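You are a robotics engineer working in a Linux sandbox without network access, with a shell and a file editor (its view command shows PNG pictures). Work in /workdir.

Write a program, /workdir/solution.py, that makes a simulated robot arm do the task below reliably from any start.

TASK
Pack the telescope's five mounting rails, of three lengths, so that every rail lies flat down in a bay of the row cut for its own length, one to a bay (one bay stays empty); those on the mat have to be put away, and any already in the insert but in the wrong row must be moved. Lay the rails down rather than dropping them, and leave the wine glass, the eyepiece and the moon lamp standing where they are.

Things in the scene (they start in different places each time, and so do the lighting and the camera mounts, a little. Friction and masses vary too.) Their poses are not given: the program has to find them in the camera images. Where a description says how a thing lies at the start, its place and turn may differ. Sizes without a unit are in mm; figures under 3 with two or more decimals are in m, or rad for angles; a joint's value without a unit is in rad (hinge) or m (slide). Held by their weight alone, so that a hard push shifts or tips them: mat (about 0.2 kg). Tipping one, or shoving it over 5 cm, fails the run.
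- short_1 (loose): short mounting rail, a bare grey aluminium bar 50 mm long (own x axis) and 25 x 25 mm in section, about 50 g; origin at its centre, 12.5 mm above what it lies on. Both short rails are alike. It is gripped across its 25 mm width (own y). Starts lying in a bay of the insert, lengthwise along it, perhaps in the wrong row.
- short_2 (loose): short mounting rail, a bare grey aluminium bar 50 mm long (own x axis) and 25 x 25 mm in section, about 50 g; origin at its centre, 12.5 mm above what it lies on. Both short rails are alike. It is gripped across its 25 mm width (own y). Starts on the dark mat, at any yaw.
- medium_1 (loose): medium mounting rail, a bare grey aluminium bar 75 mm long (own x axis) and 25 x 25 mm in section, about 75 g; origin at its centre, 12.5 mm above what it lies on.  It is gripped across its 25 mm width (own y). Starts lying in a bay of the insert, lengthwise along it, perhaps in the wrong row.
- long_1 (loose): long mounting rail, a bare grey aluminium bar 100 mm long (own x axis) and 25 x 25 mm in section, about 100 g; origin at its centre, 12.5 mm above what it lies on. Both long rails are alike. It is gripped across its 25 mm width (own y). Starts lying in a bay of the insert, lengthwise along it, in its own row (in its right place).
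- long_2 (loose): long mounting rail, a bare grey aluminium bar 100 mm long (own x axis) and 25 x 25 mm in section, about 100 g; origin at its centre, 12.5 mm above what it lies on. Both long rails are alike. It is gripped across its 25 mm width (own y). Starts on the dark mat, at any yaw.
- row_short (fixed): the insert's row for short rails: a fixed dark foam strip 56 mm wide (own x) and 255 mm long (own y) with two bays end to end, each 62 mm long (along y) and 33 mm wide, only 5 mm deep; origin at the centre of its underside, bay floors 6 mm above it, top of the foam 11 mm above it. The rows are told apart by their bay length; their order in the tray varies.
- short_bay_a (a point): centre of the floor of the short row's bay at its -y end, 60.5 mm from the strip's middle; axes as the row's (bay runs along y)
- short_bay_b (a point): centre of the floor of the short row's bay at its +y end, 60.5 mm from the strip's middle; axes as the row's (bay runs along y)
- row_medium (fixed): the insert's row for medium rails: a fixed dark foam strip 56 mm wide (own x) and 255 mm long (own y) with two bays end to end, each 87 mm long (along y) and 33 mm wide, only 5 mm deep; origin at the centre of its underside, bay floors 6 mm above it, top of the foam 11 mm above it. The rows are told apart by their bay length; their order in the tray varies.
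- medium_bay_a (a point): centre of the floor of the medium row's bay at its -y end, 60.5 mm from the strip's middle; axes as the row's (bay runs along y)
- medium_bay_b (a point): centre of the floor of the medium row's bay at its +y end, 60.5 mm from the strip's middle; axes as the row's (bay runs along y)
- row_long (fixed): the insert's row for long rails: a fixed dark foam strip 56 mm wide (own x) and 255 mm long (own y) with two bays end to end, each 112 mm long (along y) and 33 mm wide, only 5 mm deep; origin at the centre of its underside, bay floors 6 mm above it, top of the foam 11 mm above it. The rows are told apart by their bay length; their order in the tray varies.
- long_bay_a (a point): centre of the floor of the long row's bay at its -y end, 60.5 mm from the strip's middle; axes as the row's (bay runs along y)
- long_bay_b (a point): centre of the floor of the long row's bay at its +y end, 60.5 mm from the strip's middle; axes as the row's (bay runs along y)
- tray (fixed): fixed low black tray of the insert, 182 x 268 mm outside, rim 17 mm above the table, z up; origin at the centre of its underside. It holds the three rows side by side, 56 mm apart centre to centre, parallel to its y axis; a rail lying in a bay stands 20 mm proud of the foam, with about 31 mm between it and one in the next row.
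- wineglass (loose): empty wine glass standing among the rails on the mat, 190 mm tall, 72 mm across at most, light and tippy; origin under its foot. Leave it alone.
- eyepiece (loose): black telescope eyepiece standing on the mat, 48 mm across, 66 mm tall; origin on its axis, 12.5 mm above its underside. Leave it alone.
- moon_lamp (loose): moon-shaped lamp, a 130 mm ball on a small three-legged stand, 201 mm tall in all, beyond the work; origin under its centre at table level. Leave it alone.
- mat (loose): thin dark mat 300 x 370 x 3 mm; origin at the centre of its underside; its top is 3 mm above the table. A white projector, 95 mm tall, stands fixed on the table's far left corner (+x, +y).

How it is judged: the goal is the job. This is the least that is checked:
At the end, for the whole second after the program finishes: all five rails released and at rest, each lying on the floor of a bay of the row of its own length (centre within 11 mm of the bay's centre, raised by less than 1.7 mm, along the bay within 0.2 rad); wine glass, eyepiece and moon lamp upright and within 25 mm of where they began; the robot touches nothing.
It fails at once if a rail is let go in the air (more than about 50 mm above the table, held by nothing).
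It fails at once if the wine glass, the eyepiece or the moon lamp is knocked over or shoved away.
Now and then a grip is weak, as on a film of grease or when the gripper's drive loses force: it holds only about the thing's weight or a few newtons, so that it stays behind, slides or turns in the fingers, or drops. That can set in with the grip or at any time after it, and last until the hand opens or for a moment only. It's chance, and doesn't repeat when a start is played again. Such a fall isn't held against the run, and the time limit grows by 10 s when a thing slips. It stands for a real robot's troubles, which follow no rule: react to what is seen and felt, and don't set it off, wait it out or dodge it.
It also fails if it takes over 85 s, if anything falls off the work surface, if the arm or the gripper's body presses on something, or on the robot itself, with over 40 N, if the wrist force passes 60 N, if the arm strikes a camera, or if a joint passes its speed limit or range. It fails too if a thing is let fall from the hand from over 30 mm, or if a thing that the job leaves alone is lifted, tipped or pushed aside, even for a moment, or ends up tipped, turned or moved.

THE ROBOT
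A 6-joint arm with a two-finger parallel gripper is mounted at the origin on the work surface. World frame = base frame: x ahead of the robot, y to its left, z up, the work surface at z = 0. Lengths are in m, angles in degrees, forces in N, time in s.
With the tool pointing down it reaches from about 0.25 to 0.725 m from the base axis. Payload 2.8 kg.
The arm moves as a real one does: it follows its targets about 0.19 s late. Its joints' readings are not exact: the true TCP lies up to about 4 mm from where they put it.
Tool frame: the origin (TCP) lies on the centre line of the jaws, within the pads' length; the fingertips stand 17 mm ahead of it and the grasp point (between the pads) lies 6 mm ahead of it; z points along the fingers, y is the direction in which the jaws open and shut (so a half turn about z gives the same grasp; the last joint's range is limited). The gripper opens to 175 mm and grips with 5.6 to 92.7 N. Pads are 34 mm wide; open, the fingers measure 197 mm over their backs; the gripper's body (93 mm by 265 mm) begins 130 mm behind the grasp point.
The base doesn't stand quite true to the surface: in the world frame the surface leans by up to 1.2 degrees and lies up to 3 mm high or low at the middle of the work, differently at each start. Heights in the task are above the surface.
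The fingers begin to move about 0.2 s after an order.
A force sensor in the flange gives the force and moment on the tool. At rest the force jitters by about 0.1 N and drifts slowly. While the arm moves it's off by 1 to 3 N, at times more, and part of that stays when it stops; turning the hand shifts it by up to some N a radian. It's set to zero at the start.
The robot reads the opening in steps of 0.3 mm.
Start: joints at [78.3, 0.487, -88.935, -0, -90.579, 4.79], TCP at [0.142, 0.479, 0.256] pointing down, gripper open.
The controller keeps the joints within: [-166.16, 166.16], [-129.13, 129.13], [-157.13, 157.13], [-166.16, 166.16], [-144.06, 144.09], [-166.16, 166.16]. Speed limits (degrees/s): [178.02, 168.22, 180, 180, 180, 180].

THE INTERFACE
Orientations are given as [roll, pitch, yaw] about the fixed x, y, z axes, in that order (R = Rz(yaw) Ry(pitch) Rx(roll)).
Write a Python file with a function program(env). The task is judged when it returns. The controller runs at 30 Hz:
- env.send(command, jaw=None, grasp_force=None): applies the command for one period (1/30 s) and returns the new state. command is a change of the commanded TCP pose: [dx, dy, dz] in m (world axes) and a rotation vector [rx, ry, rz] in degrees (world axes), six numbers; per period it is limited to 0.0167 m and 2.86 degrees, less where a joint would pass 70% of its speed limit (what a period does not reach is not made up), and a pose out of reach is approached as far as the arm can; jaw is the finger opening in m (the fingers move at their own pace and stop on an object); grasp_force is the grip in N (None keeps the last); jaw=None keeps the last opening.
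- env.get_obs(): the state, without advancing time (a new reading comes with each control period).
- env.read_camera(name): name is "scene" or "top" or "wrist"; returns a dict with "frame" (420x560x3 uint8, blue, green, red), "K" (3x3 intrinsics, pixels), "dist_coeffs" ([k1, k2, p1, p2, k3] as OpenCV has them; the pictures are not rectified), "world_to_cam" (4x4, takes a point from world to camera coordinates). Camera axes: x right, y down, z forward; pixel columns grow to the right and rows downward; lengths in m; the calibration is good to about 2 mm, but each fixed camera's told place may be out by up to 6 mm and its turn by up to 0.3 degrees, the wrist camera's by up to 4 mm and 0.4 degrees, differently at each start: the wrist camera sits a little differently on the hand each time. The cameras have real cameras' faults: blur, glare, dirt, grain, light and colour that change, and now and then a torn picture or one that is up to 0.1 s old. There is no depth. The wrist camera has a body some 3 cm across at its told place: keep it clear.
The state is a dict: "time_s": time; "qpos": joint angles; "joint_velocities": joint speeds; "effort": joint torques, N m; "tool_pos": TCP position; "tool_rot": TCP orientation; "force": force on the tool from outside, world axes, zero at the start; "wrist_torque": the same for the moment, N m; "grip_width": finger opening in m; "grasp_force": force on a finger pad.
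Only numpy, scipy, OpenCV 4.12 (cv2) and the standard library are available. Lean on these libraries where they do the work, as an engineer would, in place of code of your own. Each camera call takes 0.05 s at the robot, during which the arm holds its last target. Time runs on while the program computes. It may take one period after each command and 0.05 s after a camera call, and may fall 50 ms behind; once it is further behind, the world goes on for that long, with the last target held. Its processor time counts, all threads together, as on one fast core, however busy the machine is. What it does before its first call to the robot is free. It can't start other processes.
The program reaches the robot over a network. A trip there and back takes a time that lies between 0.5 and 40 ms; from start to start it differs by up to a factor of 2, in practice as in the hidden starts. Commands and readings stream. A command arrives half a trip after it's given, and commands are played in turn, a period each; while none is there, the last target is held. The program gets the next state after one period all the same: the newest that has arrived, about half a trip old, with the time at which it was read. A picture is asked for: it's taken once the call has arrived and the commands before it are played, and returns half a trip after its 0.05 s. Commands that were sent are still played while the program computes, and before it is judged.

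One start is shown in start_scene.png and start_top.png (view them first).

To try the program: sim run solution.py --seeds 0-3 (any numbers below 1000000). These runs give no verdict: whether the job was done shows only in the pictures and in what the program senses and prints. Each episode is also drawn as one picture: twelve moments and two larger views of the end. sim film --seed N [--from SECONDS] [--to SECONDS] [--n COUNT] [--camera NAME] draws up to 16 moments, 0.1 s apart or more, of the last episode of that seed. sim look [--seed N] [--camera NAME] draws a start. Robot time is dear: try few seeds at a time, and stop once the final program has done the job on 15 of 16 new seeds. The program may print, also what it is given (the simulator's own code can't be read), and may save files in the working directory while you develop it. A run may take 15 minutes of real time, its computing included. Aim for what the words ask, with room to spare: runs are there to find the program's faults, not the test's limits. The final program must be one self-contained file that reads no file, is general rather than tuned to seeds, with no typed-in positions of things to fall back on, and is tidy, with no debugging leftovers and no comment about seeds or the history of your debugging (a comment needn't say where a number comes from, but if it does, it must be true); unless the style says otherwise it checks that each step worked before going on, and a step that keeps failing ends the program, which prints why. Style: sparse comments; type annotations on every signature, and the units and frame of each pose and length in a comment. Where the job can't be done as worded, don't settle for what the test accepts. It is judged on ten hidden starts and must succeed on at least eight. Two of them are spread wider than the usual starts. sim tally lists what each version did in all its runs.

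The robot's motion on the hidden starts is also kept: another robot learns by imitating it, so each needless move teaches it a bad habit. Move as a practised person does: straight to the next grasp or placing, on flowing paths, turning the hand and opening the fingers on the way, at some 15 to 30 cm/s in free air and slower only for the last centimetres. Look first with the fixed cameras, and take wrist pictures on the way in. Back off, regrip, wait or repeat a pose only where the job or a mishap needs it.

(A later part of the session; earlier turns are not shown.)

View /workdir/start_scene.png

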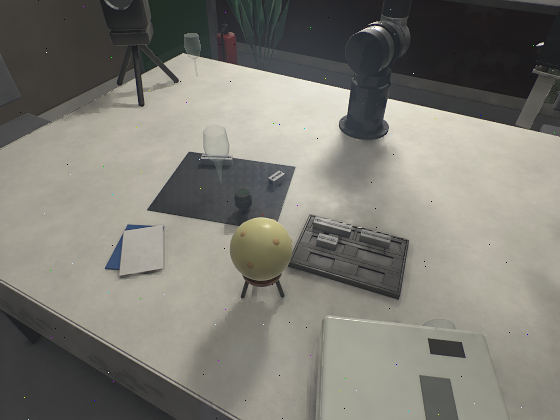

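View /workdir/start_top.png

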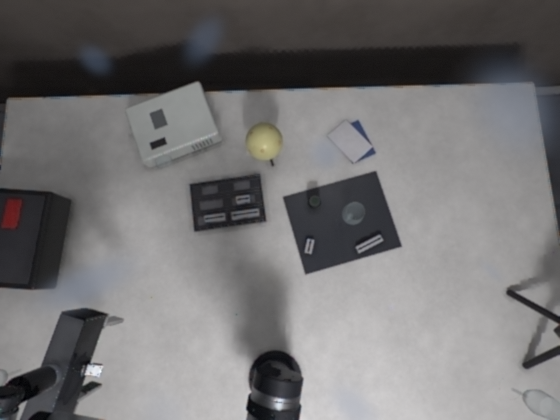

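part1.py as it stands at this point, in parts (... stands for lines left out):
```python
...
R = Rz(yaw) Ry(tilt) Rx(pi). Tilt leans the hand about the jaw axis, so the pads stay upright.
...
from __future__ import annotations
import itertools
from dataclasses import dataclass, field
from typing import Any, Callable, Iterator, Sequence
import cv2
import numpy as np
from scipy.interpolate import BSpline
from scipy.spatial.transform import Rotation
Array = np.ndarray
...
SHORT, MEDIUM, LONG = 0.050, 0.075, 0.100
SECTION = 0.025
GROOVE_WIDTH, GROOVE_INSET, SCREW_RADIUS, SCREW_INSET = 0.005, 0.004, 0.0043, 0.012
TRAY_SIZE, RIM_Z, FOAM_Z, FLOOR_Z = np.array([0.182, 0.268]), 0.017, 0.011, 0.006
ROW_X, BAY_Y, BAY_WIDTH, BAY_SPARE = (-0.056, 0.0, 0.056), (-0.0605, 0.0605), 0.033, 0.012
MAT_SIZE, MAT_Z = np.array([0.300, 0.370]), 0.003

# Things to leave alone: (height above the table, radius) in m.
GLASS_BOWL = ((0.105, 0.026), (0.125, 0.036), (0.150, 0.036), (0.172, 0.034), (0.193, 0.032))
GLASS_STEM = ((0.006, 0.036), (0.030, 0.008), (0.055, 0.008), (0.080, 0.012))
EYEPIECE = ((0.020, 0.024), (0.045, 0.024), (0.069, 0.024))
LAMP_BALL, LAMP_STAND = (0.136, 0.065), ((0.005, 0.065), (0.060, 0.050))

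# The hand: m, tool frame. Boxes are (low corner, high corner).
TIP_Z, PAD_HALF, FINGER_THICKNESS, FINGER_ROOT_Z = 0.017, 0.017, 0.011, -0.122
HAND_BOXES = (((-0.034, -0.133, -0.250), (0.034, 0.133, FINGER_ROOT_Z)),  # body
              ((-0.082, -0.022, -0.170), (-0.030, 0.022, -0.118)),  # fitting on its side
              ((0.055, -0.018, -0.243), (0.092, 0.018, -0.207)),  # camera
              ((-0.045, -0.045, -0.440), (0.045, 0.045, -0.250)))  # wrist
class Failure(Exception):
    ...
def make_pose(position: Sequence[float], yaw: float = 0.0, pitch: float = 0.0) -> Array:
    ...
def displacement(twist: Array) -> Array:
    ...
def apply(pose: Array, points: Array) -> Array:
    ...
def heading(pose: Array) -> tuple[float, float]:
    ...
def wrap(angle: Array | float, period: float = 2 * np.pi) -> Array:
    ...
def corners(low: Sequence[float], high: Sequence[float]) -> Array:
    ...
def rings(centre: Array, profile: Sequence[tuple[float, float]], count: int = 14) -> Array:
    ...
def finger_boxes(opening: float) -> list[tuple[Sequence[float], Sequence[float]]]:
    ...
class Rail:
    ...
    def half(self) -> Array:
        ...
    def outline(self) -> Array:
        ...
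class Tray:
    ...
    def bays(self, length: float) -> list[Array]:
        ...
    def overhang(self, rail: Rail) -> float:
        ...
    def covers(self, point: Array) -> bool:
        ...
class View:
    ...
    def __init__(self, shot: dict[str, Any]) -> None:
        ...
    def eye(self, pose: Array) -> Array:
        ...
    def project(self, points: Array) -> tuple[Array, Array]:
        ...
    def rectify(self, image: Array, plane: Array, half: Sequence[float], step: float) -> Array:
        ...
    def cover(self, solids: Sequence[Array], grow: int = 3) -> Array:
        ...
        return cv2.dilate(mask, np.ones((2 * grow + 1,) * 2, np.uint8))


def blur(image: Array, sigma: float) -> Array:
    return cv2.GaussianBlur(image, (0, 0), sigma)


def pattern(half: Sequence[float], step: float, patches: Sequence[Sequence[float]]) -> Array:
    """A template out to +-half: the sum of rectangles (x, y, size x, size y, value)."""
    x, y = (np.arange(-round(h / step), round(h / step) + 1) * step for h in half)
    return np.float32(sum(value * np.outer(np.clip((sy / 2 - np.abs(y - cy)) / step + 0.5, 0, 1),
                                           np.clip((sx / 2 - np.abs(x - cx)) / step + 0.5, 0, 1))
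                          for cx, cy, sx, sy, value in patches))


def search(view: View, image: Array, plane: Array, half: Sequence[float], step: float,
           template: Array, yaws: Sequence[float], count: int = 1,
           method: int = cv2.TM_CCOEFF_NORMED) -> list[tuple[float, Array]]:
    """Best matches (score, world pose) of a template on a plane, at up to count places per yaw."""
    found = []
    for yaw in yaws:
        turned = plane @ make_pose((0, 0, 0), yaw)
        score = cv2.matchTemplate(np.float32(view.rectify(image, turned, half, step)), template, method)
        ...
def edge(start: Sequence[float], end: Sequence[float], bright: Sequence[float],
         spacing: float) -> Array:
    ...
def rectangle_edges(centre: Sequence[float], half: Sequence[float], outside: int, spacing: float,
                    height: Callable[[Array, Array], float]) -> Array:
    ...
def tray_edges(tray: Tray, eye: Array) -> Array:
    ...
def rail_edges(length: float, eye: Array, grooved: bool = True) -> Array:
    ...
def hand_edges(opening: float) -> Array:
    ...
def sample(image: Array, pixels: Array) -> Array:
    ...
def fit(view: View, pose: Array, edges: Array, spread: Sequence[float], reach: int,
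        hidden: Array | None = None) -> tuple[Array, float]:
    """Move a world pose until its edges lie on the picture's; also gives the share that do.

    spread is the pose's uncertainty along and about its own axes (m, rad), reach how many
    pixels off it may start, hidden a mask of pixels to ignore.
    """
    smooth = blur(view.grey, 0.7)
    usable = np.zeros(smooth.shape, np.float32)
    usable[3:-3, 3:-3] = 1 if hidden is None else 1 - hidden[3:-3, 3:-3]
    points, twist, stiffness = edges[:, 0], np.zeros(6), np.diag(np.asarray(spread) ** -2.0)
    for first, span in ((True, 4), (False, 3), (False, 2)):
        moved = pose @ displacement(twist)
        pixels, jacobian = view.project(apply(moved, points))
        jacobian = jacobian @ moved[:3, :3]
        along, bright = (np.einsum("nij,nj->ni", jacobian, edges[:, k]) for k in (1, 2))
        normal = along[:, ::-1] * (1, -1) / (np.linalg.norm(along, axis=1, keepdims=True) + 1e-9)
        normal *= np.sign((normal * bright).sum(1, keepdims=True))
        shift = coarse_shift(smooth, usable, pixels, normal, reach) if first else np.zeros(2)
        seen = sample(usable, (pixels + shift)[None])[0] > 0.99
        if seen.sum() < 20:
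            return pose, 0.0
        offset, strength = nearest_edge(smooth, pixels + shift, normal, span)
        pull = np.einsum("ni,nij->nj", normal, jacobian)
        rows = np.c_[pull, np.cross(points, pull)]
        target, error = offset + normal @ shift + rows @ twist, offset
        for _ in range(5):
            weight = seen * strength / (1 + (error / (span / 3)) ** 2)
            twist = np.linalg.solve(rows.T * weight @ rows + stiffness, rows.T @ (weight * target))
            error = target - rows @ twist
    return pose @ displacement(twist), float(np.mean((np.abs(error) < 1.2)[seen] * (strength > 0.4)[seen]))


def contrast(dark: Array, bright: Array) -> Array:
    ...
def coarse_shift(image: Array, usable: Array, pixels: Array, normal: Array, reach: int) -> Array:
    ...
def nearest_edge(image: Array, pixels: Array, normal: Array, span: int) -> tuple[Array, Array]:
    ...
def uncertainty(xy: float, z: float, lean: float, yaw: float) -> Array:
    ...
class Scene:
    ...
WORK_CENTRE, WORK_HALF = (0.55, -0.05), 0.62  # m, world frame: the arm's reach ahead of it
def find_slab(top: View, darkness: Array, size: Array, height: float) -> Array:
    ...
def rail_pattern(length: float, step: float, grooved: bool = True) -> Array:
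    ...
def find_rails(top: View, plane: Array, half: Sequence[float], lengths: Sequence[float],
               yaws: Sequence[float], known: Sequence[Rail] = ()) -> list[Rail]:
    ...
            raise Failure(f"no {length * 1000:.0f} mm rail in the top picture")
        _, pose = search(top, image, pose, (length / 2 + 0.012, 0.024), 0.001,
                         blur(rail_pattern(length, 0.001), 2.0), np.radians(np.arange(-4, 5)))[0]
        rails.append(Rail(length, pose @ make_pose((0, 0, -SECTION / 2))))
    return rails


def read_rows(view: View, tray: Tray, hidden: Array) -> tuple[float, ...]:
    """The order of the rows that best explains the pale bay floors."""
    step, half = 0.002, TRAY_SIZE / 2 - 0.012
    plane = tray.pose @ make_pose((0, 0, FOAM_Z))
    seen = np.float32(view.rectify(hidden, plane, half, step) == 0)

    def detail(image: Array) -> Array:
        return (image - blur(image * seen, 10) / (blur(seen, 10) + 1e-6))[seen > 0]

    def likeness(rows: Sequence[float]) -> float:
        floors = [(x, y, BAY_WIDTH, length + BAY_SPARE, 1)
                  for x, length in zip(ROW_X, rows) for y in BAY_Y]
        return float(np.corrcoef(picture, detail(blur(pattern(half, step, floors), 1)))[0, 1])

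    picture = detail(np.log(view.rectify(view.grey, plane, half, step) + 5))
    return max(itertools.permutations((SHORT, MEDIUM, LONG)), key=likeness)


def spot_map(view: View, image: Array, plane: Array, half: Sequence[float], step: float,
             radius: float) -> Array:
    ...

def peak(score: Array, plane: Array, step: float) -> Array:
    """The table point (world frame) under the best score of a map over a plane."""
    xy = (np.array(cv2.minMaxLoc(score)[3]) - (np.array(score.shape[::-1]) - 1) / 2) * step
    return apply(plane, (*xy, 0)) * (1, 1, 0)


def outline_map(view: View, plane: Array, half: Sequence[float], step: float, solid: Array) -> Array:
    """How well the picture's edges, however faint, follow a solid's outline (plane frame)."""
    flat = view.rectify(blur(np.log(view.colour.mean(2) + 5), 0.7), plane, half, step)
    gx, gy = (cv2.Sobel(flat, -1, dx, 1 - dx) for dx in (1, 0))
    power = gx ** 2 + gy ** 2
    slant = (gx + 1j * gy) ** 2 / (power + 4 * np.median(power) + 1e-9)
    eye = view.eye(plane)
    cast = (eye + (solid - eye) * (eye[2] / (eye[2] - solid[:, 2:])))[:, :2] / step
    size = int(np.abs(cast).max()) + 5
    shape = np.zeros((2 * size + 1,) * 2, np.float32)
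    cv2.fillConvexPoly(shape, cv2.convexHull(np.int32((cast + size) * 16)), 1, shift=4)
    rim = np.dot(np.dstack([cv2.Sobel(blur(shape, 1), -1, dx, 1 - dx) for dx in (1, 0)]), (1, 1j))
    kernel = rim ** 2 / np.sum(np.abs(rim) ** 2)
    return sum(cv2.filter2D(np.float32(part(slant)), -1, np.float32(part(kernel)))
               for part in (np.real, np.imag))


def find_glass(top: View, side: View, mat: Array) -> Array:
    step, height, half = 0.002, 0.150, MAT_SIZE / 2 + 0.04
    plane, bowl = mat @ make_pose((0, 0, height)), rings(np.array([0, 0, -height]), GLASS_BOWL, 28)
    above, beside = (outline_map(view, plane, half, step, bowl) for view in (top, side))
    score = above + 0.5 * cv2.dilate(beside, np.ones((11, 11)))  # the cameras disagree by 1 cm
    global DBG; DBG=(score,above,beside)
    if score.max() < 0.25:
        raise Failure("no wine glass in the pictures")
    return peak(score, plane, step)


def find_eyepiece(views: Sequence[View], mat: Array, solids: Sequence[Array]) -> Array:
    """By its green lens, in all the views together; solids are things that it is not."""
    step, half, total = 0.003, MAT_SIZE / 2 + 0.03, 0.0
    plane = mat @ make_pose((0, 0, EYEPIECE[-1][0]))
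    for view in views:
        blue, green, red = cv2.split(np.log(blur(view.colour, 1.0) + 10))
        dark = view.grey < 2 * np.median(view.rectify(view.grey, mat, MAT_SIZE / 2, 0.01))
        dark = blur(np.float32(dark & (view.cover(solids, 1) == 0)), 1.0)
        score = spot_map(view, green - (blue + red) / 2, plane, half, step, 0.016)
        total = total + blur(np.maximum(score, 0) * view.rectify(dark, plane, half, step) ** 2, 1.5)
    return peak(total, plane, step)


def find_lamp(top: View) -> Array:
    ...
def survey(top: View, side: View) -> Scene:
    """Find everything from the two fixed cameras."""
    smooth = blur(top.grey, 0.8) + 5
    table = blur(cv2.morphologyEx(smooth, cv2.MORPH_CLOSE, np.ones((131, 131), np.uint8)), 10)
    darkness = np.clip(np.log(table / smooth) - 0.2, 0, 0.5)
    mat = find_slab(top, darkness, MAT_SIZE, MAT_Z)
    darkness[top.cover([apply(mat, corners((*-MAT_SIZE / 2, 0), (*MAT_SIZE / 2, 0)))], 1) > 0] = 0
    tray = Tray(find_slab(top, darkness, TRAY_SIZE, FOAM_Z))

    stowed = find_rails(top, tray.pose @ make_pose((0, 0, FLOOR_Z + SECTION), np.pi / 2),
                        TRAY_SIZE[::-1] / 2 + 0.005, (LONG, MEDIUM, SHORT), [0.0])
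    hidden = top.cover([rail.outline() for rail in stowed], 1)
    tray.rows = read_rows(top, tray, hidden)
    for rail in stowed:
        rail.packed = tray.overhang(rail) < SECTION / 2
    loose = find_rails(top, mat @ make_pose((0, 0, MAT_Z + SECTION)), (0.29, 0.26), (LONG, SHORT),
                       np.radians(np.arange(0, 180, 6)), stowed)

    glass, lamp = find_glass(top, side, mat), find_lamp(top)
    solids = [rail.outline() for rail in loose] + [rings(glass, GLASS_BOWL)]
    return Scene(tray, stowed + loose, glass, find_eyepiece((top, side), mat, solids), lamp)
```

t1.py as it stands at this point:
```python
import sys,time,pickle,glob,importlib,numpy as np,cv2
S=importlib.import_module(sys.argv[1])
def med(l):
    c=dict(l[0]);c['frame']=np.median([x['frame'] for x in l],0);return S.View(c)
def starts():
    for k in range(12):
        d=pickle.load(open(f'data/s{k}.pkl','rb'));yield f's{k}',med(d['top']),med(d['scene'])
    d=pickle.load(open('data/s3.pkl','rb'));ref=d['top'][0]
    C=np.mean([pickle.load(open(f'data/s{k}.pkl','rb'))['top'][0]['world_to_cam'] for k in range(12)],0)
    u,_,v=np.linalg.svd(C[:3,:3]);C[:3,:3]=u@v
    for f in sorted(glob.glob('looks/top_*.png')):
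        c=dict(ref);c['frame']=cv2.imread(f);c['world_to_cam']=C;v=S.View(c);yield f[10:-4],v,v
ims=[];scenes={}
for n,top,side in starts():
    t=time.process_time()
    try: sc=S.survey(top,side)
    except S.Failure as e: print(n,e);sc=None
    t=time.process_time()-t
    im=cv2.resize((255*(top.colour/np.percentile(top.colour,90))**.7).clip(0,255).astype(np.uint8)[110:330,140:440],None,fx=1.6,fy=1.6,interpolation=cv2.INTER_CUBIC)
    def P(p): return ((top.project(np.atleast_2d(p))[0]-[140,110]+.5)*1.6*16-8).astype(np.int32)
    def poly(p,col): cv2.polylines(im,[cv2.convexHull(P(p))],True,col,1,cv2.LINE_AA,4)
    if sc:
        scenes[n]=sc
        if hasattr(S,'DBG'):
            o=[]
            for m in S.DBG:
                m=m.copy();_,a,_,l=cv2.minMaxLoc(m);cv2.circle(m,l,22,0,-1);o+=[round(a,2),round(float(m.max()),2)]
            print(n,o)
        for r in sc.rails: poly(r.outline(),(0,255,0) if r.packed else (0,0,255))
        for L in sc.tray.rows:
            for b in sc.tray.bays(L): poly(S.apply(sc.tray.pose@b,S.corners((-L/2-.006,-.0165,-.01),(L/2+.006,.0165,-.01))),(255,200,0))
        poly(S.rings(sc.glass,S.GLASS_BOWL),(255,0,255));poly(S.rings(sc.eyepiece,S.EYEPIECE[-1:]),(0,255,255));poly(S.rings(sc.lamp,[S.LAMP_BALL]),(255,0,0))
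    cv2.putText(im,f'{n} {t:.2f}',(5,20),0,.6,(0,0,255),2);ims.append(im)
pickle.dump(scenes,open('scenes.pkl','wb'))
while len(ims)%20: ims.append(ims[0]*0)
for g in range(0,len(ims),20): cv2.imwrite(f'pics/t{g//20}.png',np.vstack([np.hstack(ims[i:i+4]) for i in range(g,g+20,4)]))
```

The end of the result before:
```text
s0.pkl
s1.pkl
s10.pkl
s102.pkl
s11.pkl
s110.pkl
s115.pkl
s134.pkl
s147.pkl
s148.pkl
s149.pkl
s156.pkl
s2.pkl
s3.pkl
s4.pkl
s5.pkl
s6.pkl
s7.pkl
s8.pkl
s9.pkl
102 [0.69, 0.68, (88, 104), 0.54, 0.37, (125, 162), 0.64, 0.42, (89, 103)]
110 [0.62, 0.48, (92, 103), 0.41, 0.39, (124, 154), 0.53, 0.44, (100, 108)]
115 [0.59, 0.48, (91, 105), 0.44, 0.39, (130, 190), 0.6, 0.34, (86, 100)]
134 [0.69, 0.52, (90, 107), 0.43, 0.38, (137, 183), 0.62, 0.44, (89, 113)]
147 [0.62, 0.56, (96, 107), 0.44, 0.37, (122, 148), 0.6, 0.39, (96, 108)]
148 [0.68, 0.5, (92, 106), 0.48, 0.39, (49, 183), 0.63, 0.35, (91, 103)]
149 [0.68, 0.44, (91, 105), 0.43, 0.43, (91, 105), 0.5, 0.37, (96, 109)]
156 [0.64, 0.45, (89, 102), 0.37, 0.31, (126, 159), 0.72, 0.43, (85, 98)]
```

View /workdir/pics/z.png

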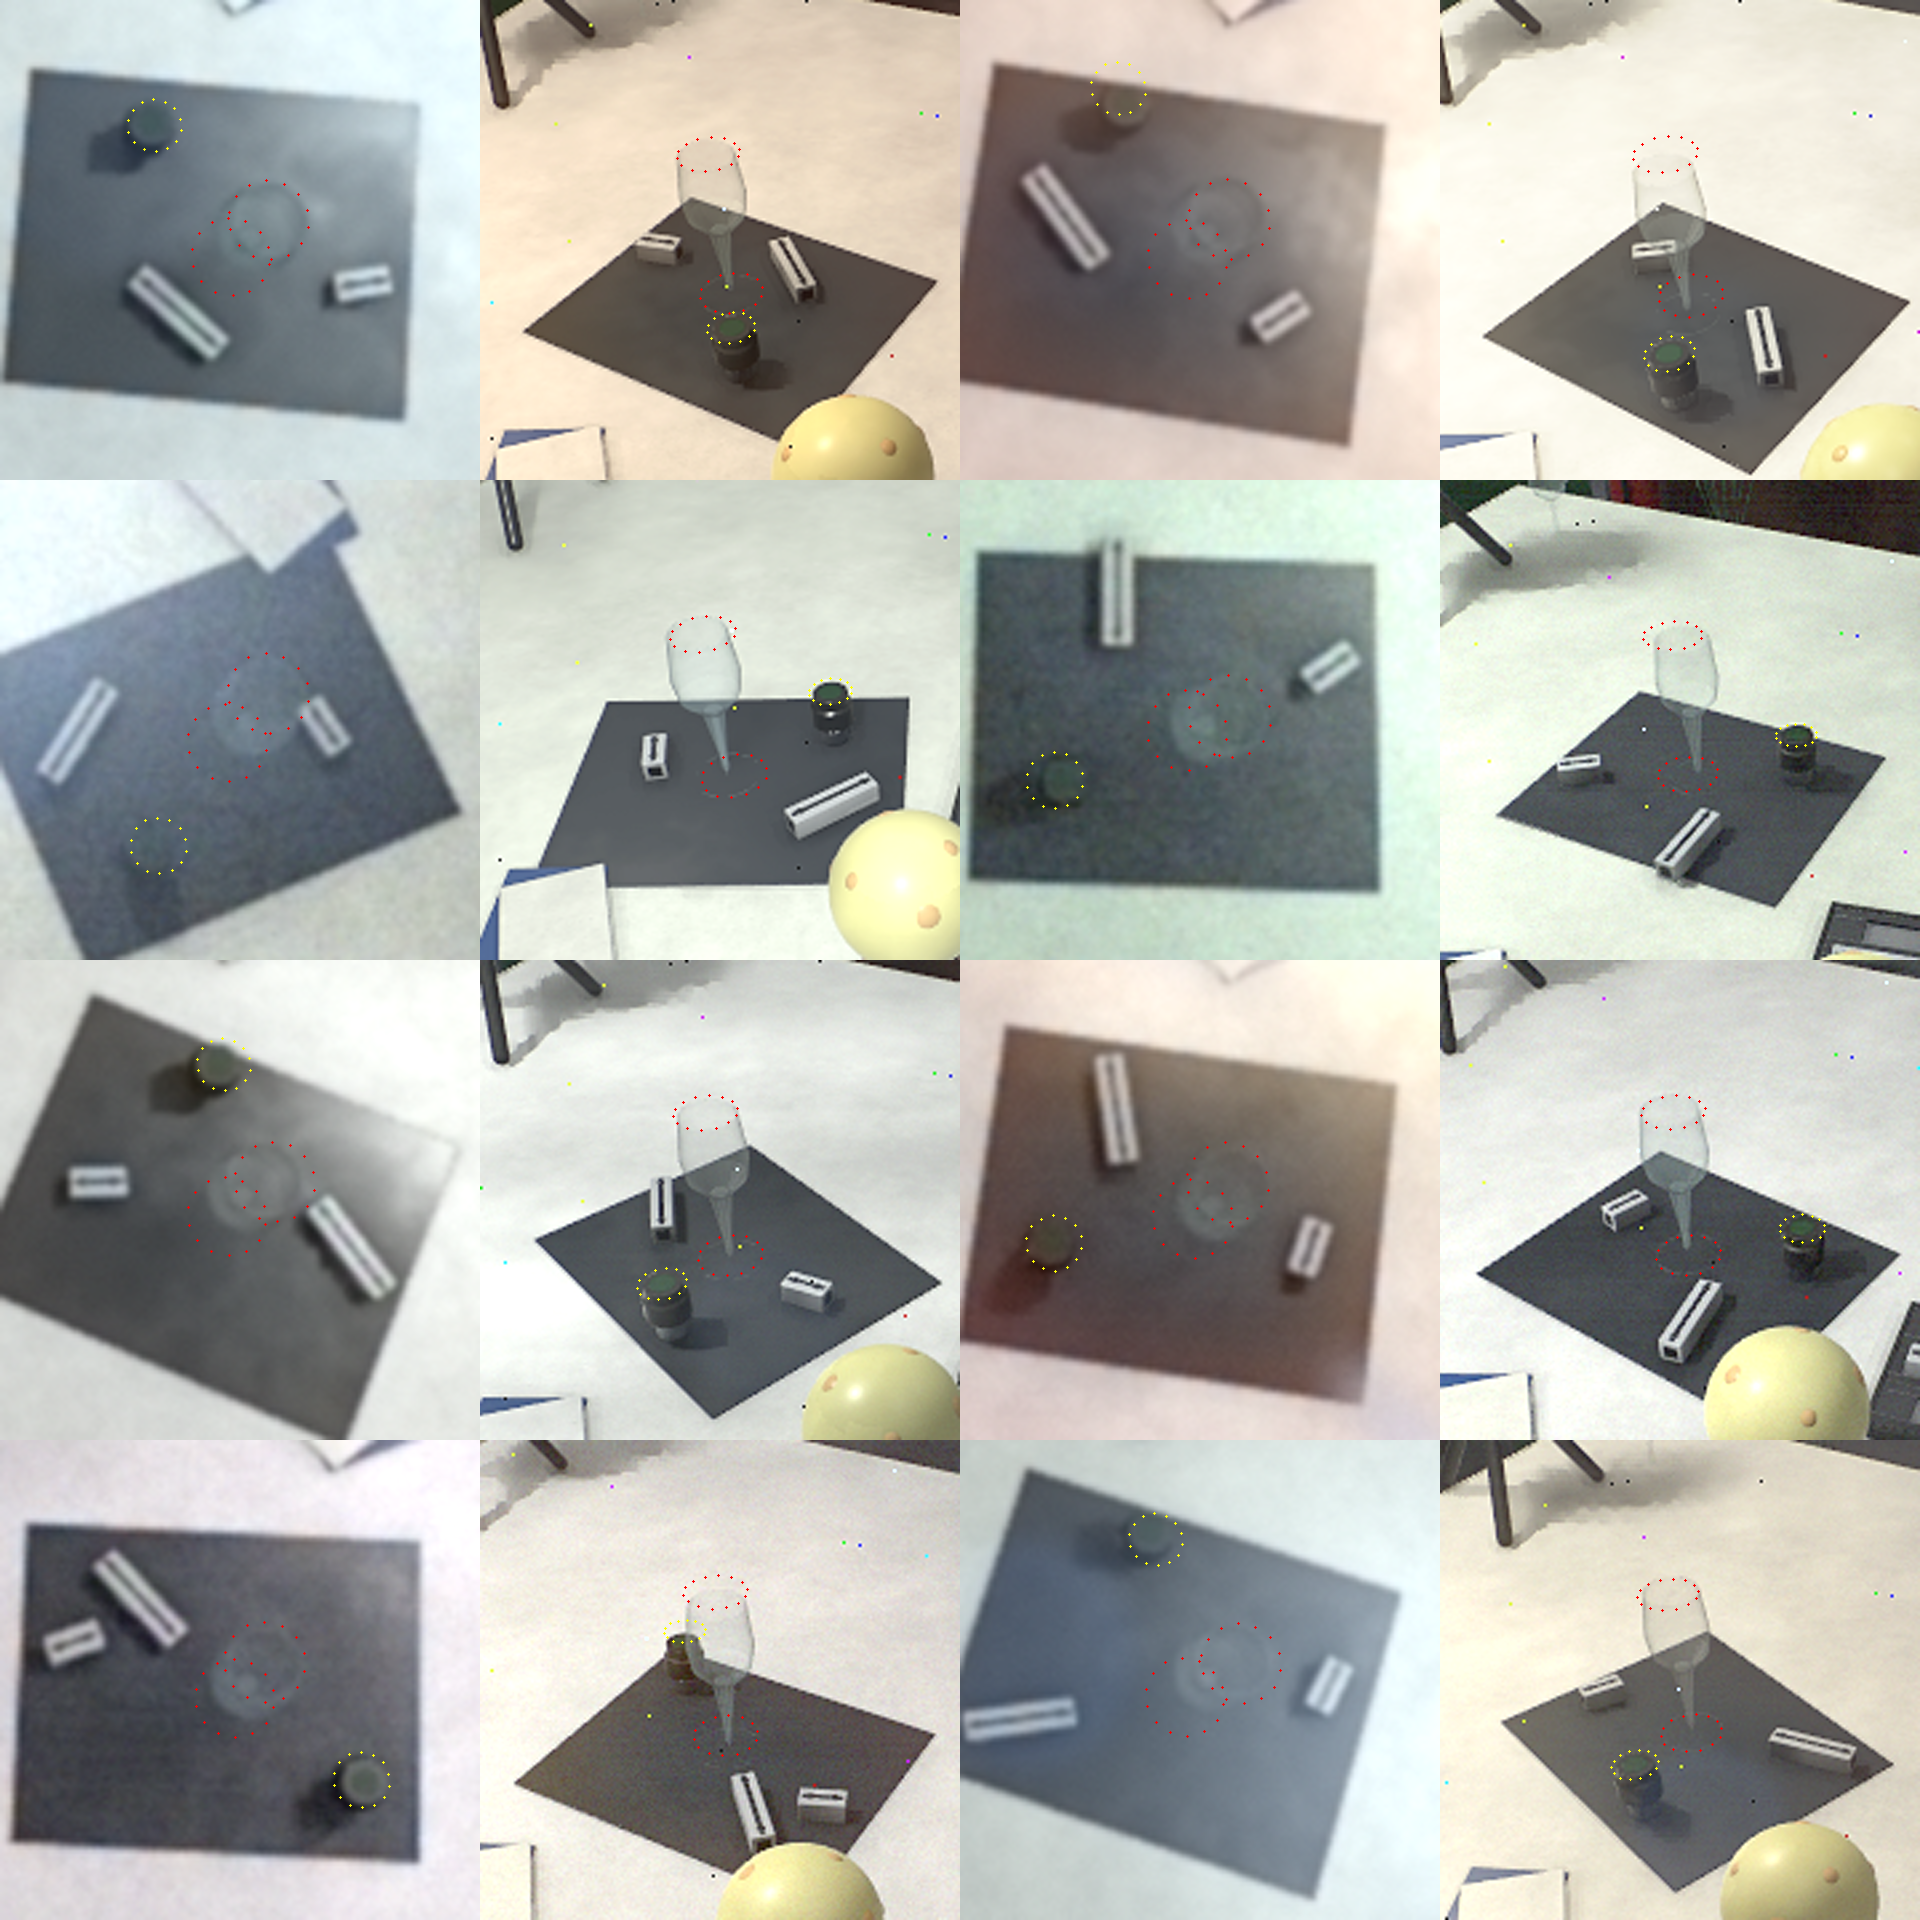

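```bash
cd /workdir; python3 - <<'E'
s=open('/workdir/part1.py').read()
s=s.replace('''step: float, solid: Array) -> Array:
    """How well the picture's edges, however faint, follow a solid's outline (plane frame)."""''','''step: float,
                solids: Sequence[Array]) -> Array:
    """How well the picture's edges, however faint, follow the outline of solids (plane frame)."""''')
a=s.index('    eye = view.eye(plane)\n    cast');b=s.index('    rim = np.dot')
s=s[:a]+'''    eye = view.eye(plane)
    casts = [(eye + (solid - eye) * (eye[2] / (eye[2] - solid[:, 2:])))[:, :2] / step
             for solid in solids]
    size = int(np.abs(np.vstack(casts)).max()) + 5
    shape = np.zeros((2 * size + 1,) * 2, np.float32)
    for cast in casts:
        cv2.fillConvexPoly(shape, cv2.convexHull(np.int32((cast + size) * 16)), 1, shift=4)
'''+s[b:]
a=s.index('def find_glass');b=s.index('def find_eyepiece')
s=s[:a]+'''def find_glass(views: Sequence[View], mat: Array) -> Array:
    """By its outline, in all the views together; it stands among the rails, mid-mat if in doubt."""
    step, height, half = 0.002, 0.150, MAT_SIZE / 2 + 0.04
    plane, foot = mat @ make_pose((0, 0, height)), np.array([0, 0, -height])
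    solids = [rings(foot, GLASS_BOWL, 28), rings(foot, GLASS_STEM)]
    maps = [outline_map(view, plane, half, step, solids) for view in views]
    score = sum(maps)
    y, x = (np.indices(score.shape).T - np.array(score.shape) // 2).T * step
    global DBG; DBG=[score]+maps
    score -= 2 * np.hypot(x, y)
    if score.max() < 0.4:
        raise Failure("no wine glass in the pictures")
    return peak(score, plane, step)


'''+s[b:]
s=s.replace('''GLASS_STEM = ((0.006, 0.036), (0.030, 0.008), (0.055, 0.008), (0.080, 0.012))''','''GLASS_STEM = ((0.010, 0.003), (0.035, 0.005), (0.060, 0.008), (0.085, 0.010))
GLASS_FOOT = ((0.006, 0.036),)''')
s=s.replace('''    glass, lamp = find_glass(top, side, mat), find_lamp(top)
''','''    # Make the two cameras agree on where the mat is.
    outline = rectangle_edges((0, 0), MAT_SIZE / 2, 1, 0.008, lambda p, n: MAT_Z)
    from_side, support = fit(side, mat, outline, uncertainty(0.01, 1e-4, 0.01, 1), 8)
    if support > 0.4:
        side.to_camera = side.to_camera @ from_side @ np.linalg.inv(mat)
    glass, lamp = find_glass((top, side), mat), find_lamp(top)
    global MAT; MAT=mat,support
''')
s=s.replace('''def read_rows(view: View, tray: Tray, hidden: Array) -> tuple[float, ...]:
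    """The order of the rows that best explains the pale bay floors."""''','''def read_rows(view: View, tray: Tray, long_row: int, hidden: Array) -> tuple[float, ...]:
    """The order of the rows that best explains the pale bay floors."""''')
s=s.replace('''    return max(itertools.permutations((SHORT, MEDIUM, LONG)), key=likeness)''','''    orders = [rows for rows in itertools.permutations((SHORT, MEDIUM, LONG)) if rows[long_row] == LONG]
    global ROWS; ROWS=sorted(round(likeness(o),2) for o in orders)
    return max(orders, key=likeness)''')
s=s.replace('''    tray.rows = read_rows(top, tray, hidden)
''','''    across = apply(np.linalg.inv(tray.pose), stowed[0].pose[:3, 3])[0]
    tray.rows = read_rows(top, tray, int(np.argmin(np.abs(across - ROW_X))), hidden)
''')
open('/workdir/part1.py','w').write(s)
t=open('t1.py').read()
t=t.replace("for k in range(12):\n        d=pickle.load(open(f'data/s{k}.pkl','rb'));yield","for k in list(range(12))+[102,110,115,134,147,148,149,156]:\n        d=pickle.load(open(f'data/s{k}.pkl','rb'));yield")
t=t.replace("v=S.View(c);yield f[10:-4],v,v","yield f[10:-4],S.View(c),S.View(c)")
t=t.replace("print(n,o)","print(n,o,(S.apply(np.linalg.inv(S.MAT[0]),sc.glass)[:2]*1e3).round(),round(S.MAT[1],2),S.ROWS)")
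open('t1.py','w').write(t)
E
export OMP_NUM_THREADS=1 OPENBLAS_NUM_THREADS=1; python3 t1.py part1
cat > t2.py <<'E'
import pickle,numpy as np,cv2,time,part1 as S
from scipy.spatial.transform import Rotation as Ro
np.set_printoptions(precision=1,suppress=True,linewidth=160)
D=[]
for k in list(range(12))+[102,110,115,134,147,148,149,156]:
    d=pickle.load(open(f'data/s{k}.pkl','rb'));o=d['obs']
    T=np.eye(4);T[:3,:3]=Ro.from_euler('xyz',o['tool_rot'],degrees=True).as_matrix();T[:3,3]=o['tool_pos']
    for w in d['wrist'][:1]:
        v=S.View(w);X=v.to_camera@T;e=S.hand_edges(.175).copy();e=e@X[:3,:3].T;e[:,0]+=X[:3,3]
        C=np.linalg.inv(v.to_camera)
        p,s=S.fit(v,C,e,S.uncertainty(.0025,.0025,.25,.25),10);Dl=v.to_camera@p
        g=S.apply(np.linalg.inv(X)@Dl@X,[0,0,.006])-[0,0,.006]
        # residual per edge
        px,J=v.project(S.apply(p,e[:,0]));J=J@p[:3,:3];al,br=(np.einsum('nij,nj->ni',J,e[:,i]) for i in(1,2))
        n=al[:,::-1]*(1,-1)/np.linalg.norm(al,axis=1,keepdims=True);n*=np.sign((n*br).sum(1,keepdims=True))
        off,st=S.nearest_edge(S.blur(v.grey,.7),px,n,4)
        idx=np.r_[0,np.where(np.abs(np.diff(S.hand_edges(.175)[:,1],axis=0)).sum(1)>0)[0]+1,len(e)]
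        r=np.array([np.median(off[a:b]) for a,b in zip(idx,idx[1:])])
        tw=np.r_[Dl[:3,3]*1e3,np.degrees(cv2.Rodrigues(Dl[:3,:3])[0].ravel())]
        print(k,round(s,2),tw,g*1e3,r);D.append(np.r_[tw,g*1e3,r])
print(np.median(D,0),np.mean(D,0),np.std(D,0),sep='\n')
E
python3 t2.py
```

```text
s0 [1.42, 0.41, 0.96, 0.57, 0.55, 0.26] [ -4. -14.] 0.97 [0.6, 0.8]
s1 [1.42, 0.26, 0.96, 0.48, 0.56, 0.39] [ -4. -14.] 0.77 [0.74, 0.92]
s2 [1.57, 0.29, 0.91, 0.41, 0.7, 0.35] [-4. -4.] 0.78 [0.7, 0.86]
s3 [1.43, 0.37, 0.91, 0.37, 0.6, 0.32] [ -2. -10.] 0.76 [0.73, 0.89]
s4 [1.32, 0.34, 0.91, 0.45, 0.56, 0.35] [ -8. -10.] 0.56 [0.76, 0.95]
s5 [1.34, 0.28, 0.67, 0.39, 0.76, 0.35] [-12.  -4.] 1.0 [0.72, 0.91]
s6 [1.47, 0.33, 0.95, 0.45, 0.57, 0.25] [ -8. -14.] 0.82 [0.71, 0.87]
s7 [1.51, 0.46, 0.91, 0.54, 0.68, 0.51] [  4. -14.] 0.81 [0.76, 0.92]
s8 [1.4, 0.34, 0.91, 0.41, 0.54, 0.35] [-6. -8.] 0.92 [0.68, 0.86]
s9 [1.53, 0.36, 0.91, 0.38, 0.68, 0.45] [  2. -14.] 1.0 [0.71, 0.87]
s10 [1.43, 0.48, 0.97, 0.63, 0.54, 0.37] [ -6. -16.] 0.97 [0.67, 0.89]
s11 [1.5, 0.37, 0.89, 0.49, 0.65, 0.47] [ -8. -10.] 0.95 [0.77, 0.94]
s102 [1.02, 0.49, 0.54, 0.37, 0.75, 0.41] [-12. -18.] 0.85 [0.74, 0.9]
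s110 [0.92, 0.39, 0.41, 0.39, 0.65, 0.41] [ -4. -20.] 0.59 [0.78, 0.94]
s115 [0.96, 0.44, 0.44, 0.39, 0.73, 0.42] [-10. -12.] 0.79 [0.66, 0.88]
s134 [1.04, 0.27, 0.43, 0.38, 0.74, 0.46] [-12.  -8.] 0.91 [0.72, 0.88]
s147 [1.02, 0.35, 0.44, 0.37, 0.74, 0.41] [-0. -6.] 0.98 [0.74, 0.91]
s148 [1.0, 0.35, 0.48, 0.39, 0.73, 0.37] [ -8. -14.] 0.87 [0.73, 0.88]
s149 [0.94, 0.31, 0.43, 0.43, 0.63, 0.32] [-12. -10.] 0.66 [0.67, 0.85]
s156 [0.95, 0.26, 0.37, 0.31, 0.76, 0.42] [-14. -18.] 0.81 [0.78, 0.95]
100 [1.79, 0.59, 0.9, 0.45, 0.9, 0.45] [-6. -4.] 1.0 [0.7, 0.88]
101 [1.82, 0.53, 0.93, 0.43, 0.93, 0.43] [ -4. -18.] 0.72 [0.7, 0.94]
102 [0.81, 0.74, 0.53, 0.39, 0.53, 0.39] [ 60. 104.] 1.0 [0.74, 0.9]
103 [1.87, 0.7, 0.96, 0.45, 0.96, 0.45] [-12. -18.] 1.0 [0.62, 0.82]
104 [1.68, 0.71, 0.85, 0.47, 0.85, 0.47] [-10.  -6.] 1.0 [0.74, 0.88]
105 [1.9, 0.85, 0.95, 0.57, 0.95, 0.57] [-0. -4.] 1.0 [0.65, 0.84]
106 [1.85, 0.55, 0.93, 0.42, 0.94, 0.42] [  0. -12.] 1.0 [0.73, 0.86]
107 [1.85, 0.74, 0.94, 0.43, 0.94, 0.43] [ -8. -12.] 1.0 [0.68, 0.91]
108 [1.82, 0.57, 0.92, 0.38, 0.92, 0.38] [ -8. -10.] 1.0 [0.64, 0.89]
109 [1.35, 0.53, 0.69, 0.39, 0.69, 0.39] [-10. -14.] 1.0 [0.77, 0.94]
110 [0.77, 0.61, 0.41, 0.41, 0.41, 0.41] [ -2. -18.] 1.0 [0.77, 0.93]
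111 [1.77, 0.69, 0.9, 0.45, 0.9, 0.45] [-10.  -8.] 1.0 [0.69, 0.89]
112 [1.75, 0.39, 0.88, 0.37, 0.88, 0.37] [ 4. -2.] 1.0 [0.64, 0.82]
113 [1.84, 0.73, 0.94, 0.48, 0.94, 0.48] [-10. -10.] 1.0 [0.69, 0.91]
114 [1.83, 0.54, 0.94, 0.4, 0.94, 0.4] [-16. -10.] 1.0 [0.7, 0.81]
115 [0.66, 0.49, 0.42, 0.4, 0.42, 0.4] [ -8. -16.] 0.8 [0.63, 0.85]
116 [1.77, 0.52, 0.9, 0.39, 0.9, 0.39] [-12. -14.] 0.68 [0.66, 0.67]
117 [1.58, 0.52, 0.8, 0.38, 0.8, 0.38] [-8. -6.] 1.0 [0.62, 0.82]
118 [1.89, 0.58, 0.95, 0.4, 0.95, 0.4] [ 2. -6.] 1.0 [0.74, 0.92]
119 [1.83, 0.72, 0.93, 0.5, 0.93, 0.5] [-10. -16.] 0.76 [0.71, 0.95]
120 [1.39, 0.44, 0.71, 0.35, 0.71, 0.35] [ -2. -12.] 1.0 [0.77, 0.92]
121 [1.76, 0.55, 0.88, 0.39, 0.88, 0.39] [ 4. -2.] 1.0 [0.64, 0.88]
122 [1.75, 0.56, 0.89, 0.41, 0.89, 0.42] [ -8. -14.] 1.0 [0.64, 0.81]
123 [1.23, 0.39, 0.63, 0.34, 0.63, 0.34] [-10.  -6.] 0.99 [0.65, 0.79]
124 [1.65, 0.58, 0.84, 0.44, 0.84, 0.44] [ -0. -12.] 1.0 [0.77, 0.96]
125 [1.78, 0.53, 0.9, 0.38, 0.91, 0.38] [-10. -12.] 0.95 [0.73, 0.9]
126 [1.8, 0.77, 0.92, 0.52, 0.92, 0.52] [-12. -12.] 1.0 [0.7, 0.9]
127 [1.61, 0.62, 0.82, 0.44, 0.82, 0.44] [ -4. -18.] 1.0 [0.72, 0.93]
128 [1.81, 0.76, 0.93, 0.49, 0.93, 0.49] [ -2. -24.] 1.0 [0.69, 0.92]
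129 [1.72, 0.43, 0.87, 0.34, 0.88, 0.34] [-10.  -8.] 1.0 [0.72, 0.93]
130 [1.84, 0.44, 0.94, 0.4, 0.94, 0.4] [-10. -14.] 0.52 [0.7, 0.86]
131 [1.69, 0.68, 0.85, 0.47, 0.85, 0.47] [-4. -8.] 1.0 [0.7, 0.94]
132 [1.83, 0.64, 0.93, 0.42, 0.93, 0.42] [  2. -14.] 1.0 [0.66, 0.8]
133 [1.89, 0.76, 0.95, 0.49, 0.95, 0.49] [ 2. -8.] 1.0 [0.74, 0.86]
134 [0.62, 0.51, 0.43, 0.36, 0.43, 0.36] [-12. -12.] 0.98 [0.69, 0.85]
135 [1.91, 0.84, 0.96, 0.52, 0.96, 0.52] [ 6. -6.] 1.0 [0.74, 0.91]
136 [1.88, 0.55, 0.95, 0.4, 0.95, 0.4] [-12.  -6.] 0.98 [0.7, 0.92]
137 [1.77, 0.63, 0.89, 0.4, 0.89, 0.4] [ 0. -2.] 1.0 [0.62, 0.82]
138 [1.74, 0.62, 0.88, 0.45, 0.88, 0.45] [ 0. -4.] 0.99 [0.66, 0.86]
139 [1.78, 0.64, 0.91, 0.45, 0.91, 0.45] [ -8. -18.] 1.0 [0.67, 0.87]
140 [1.84, 0.59, 0.94, 0.46, 0.94, 0.46] [ -4. -18.] 1.0 [0.59, 0.79]
141 [1.9, 0.73, 0.96, 0.52, 0.96, 0.52] [ -6. -14.] 0.98 [0.67, 0.87]
142 [1.89, 0.62, 0.96, 0.46, 0.96, 0.46] [ -2. -14.] 0.98 [0.72, 0.88]
143 [0.74, 0.53, 0.4, 0.39, 0.4, 0.39] [-16. -22.] 0.73 [0.69, 0.83]
144 [1.81, 0.52, 0.92, 0.42, 0.92, 0.42] [  2. -10.] 1.0 [0.7, 0.87]
145 [1.87, 0.7, 0.95, 0.49, 0.95, 0.49] [ -4. -14.] 1.0 [0.68, 0.91]
146 [1.75, 0.7, 0.89, 0.49, 0.89, 0.49] [ -2. -18.] 1.0 [0.66, 0.82]
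147 [0.72, 0.65, 0.45, 0.39, 0.45, 0.39] [54. 72.] 0.91 [0.74, 0.9]
148 [0.57, 0.57, 0.45, 0.38, 0.45, 0.37] [ -4. -10.] 1.0 [0.72, 0.87]
149 [0.69, 0.56, 0.43, 0.39, 0.43, 0.39] [ -6. -14.] 1.0 [0.68, 0.84]
150 [1.75, 0.62, 0.89, 0.41, 0.9, 0.41] [ -2. -18.] 1.0 [0.71, 0.93]
151 [1.77, 0.57, 0.89, 0.36, 0.89, 0.36] [-6. -6.] 0.97 [0.67, 0.83]
152 [0.95, 0.58, 0.49, 0.43, 0.49, 0.42] [ -8. -12.] 1.0 [0.7, 0.92]
153 [1.74, 0.93, 0.89, 0.59, 0.89, 0.59] [ -6. -20.] 0.79 [0.6, 0.83]
154 [1.8, 0.66, 0.92, 0.47, 0.92, 0.47] [ -6. -20.] 1.0 [0.7, 0.85]
155 [1.58, 0.55, 0.8, 0.42, 0.8, 0.42] [ 4. -8.] 1.0 [0.7, 0.87]
156 [0.56, 0.5, 0.39, 0.32, 0.39, 0.32] [64. 92.] 1.0 [0.78, 0.95]
157 [1.89, 0.76, 0.96, 0.5, 0.96, 0.5] [  0. -12.] 0.96 [0.71, 0.91]
158 [1.88, 0.59, 0.95, 0.43, 0.95, 0.43] [ -6. -12.] 1.0 [0.73, 0.88]
159 [1.69, 0.7, 0.85, 0.5, 0.85, 0.5] [ 2. -8.] 1.0 [0.7, 0.9]
0 1.0 [ 1.8 -0.5 -0.1 -1.   0.  -0.2] [-3.4  2.  -1.3] [ 0.  -0.5  0.  -0.2 -0.5 -0.  -0.5]
1 0.92 [-0.9 -1.2  0.2 -1.  -0.1 -0.1] [-2.7 -1.3 -0.8] [ 0.2 -0.4  0.1 -1.  -0.4 -0.1 -0.4]
2 1.0 [ 1.1 -2.5 -1.2 -0.9  0.  -0.1] [-1.   1.2 -1.9] [ 0.1 -0.6 -0.1 -0.5 -0.6 -0.1 -0.3]
3 1.0 [ 1.7 -0.1  1.5 -0.9  0.1  0.2] [-3.9  2.2  0.3] [ 0.1 -0.5 -0.1 -0.5 -0.3  0.  -0.3]
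4 0.84 [ 1.4  0.8  1.1  0.3 -0.  -0.3] [0.3 1.4 1.4] [ 2.   0.2 -0.4 -0.5  0.1 -0.1 -0.1]
5 0.96 [ 2.3 -1.7 -1.8 -0.9  0.1 -0.1] [-1.5  2.6 -2.6] [ 0.1 -0.5 -0.3 -0.5 -1.  -0.2 -0.3]
6 1.0 [ 1.9 -0.4 -0.8  0.4  0.1  0.2] [ 2.3  2.3 -0.1] [-0.1  0.2 -0.1  0.   0.2 -0.1  0.1]
7 0.98 [ 0.1 -1.6 -0.1 -0.9  0.1  0.2] [-2.1  0.3 -1. ] [ 0.1 -0.6 -0.2 -0.5 -0.4 -0.2 -0.4]
8 1.0 [ 0.5 -2.5 -0.2 -1.   0.  -0.1] [-1.5  0.6 -0.9] [ 0.1 -0.6 -0.3 -0.4 -0.8 -0.2 -0.4]
9 1.0 [ 2.5 -1.9 -1.  -0.7  0.1  0. ] [-0.7  3.1 -1.5] [ 0.1 -0.4 -0.1 -0.3 -0.3 -0.2 -0.4]
10 0.78 [-1.2  1.9  1.5 -0.2 -0.1 -0.2] [-2.9 -1.4  0.8] [ 0.5  0.  -0.1 -0.5 -0.  -0.1 -0.2]
11 1.0 [ 2.5 -0.1  2.3 -0.9  0.2  0.1] [-4.1  3.1  1.1] [ 0.1 -0.5 -0.2 -0.6 -0.4 -0.3 -0.5]
102 0.82 [ 0.9 -0.7  1.7  0.2  0.1 -0. ] [1.1 1.3 2.1] [ 2.3  0.1 -0.1 -0.   0.1 -0.1 -0.2]
110 1.0 [ 1.1  0.2 -1.1 -0.8  0.1  0. ] [-3.   1.3 -2.1] [ 0.1 -0.4 -0.3 -0.4 -0.4 -0.2 -0.5]
115 0.94 [0.8 0.5 1.4 0.6 0.  0. ] [1.8 0.9 2.1] [-0.3  0.4 -0.2 -0.   0.4 -0.1  0. ]
134 1.0 [-1.4 -1.6  0.2  0.   0.   0.2] [ 1.6 -1.4  0.6] [ 0.  -0.  -0.1 -0.2  0.1 -0.4 -0.3]
147 1.0 [ 2.  -0.3  2.2 -0.1  0.  -0.2] [-0.7  2.2  2. ] [ 0.   0.1 -0.1 -0.2  0.  -0.2 -0.3]
148 0.87 [ 0.6 -1.3 -2.5  0.   0.   0.1] [ 1.9  0.7 -2.1] [ 0.2  0.  -0.2 -0.3  0.  -0.4 -0.3]
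149 0.92 [ 0.  -1.8 -2.5 -1.   0.  -0. ] [-1.6  0.  -3.3] [ 0.1 -0.6 -0.  -0.6 -0.5 -0.3 -0.6]
156 1.0 [ 1.7 -0.7  1.6 -0.6  0.1  0. ] [-2.2  2.1  0.9] [ 0.2 -0.4 -0.3 -0.5 -0.2 -0.5 -0.5]
[ 1.1 -0.7  0.1 -0.7  0.  -0.  -1.5  1.3 -0.5  0.1 -0.4 -0.1 -0.5 -0.3 -0.2 -0.3]
[ 1.  -0.8  0.1 -0.5  0.  -0.  -1.1  1.2 -0.3  0.3 -0.2 -0.2 -0.4 -0.2 -0.2 -0.3]
[1.1 1.1 1.5 0.5 0.1 0.1 2.  1.3 1.6 0.6 0.3 0.1 0.2 0.4 0.1 0.2]
```

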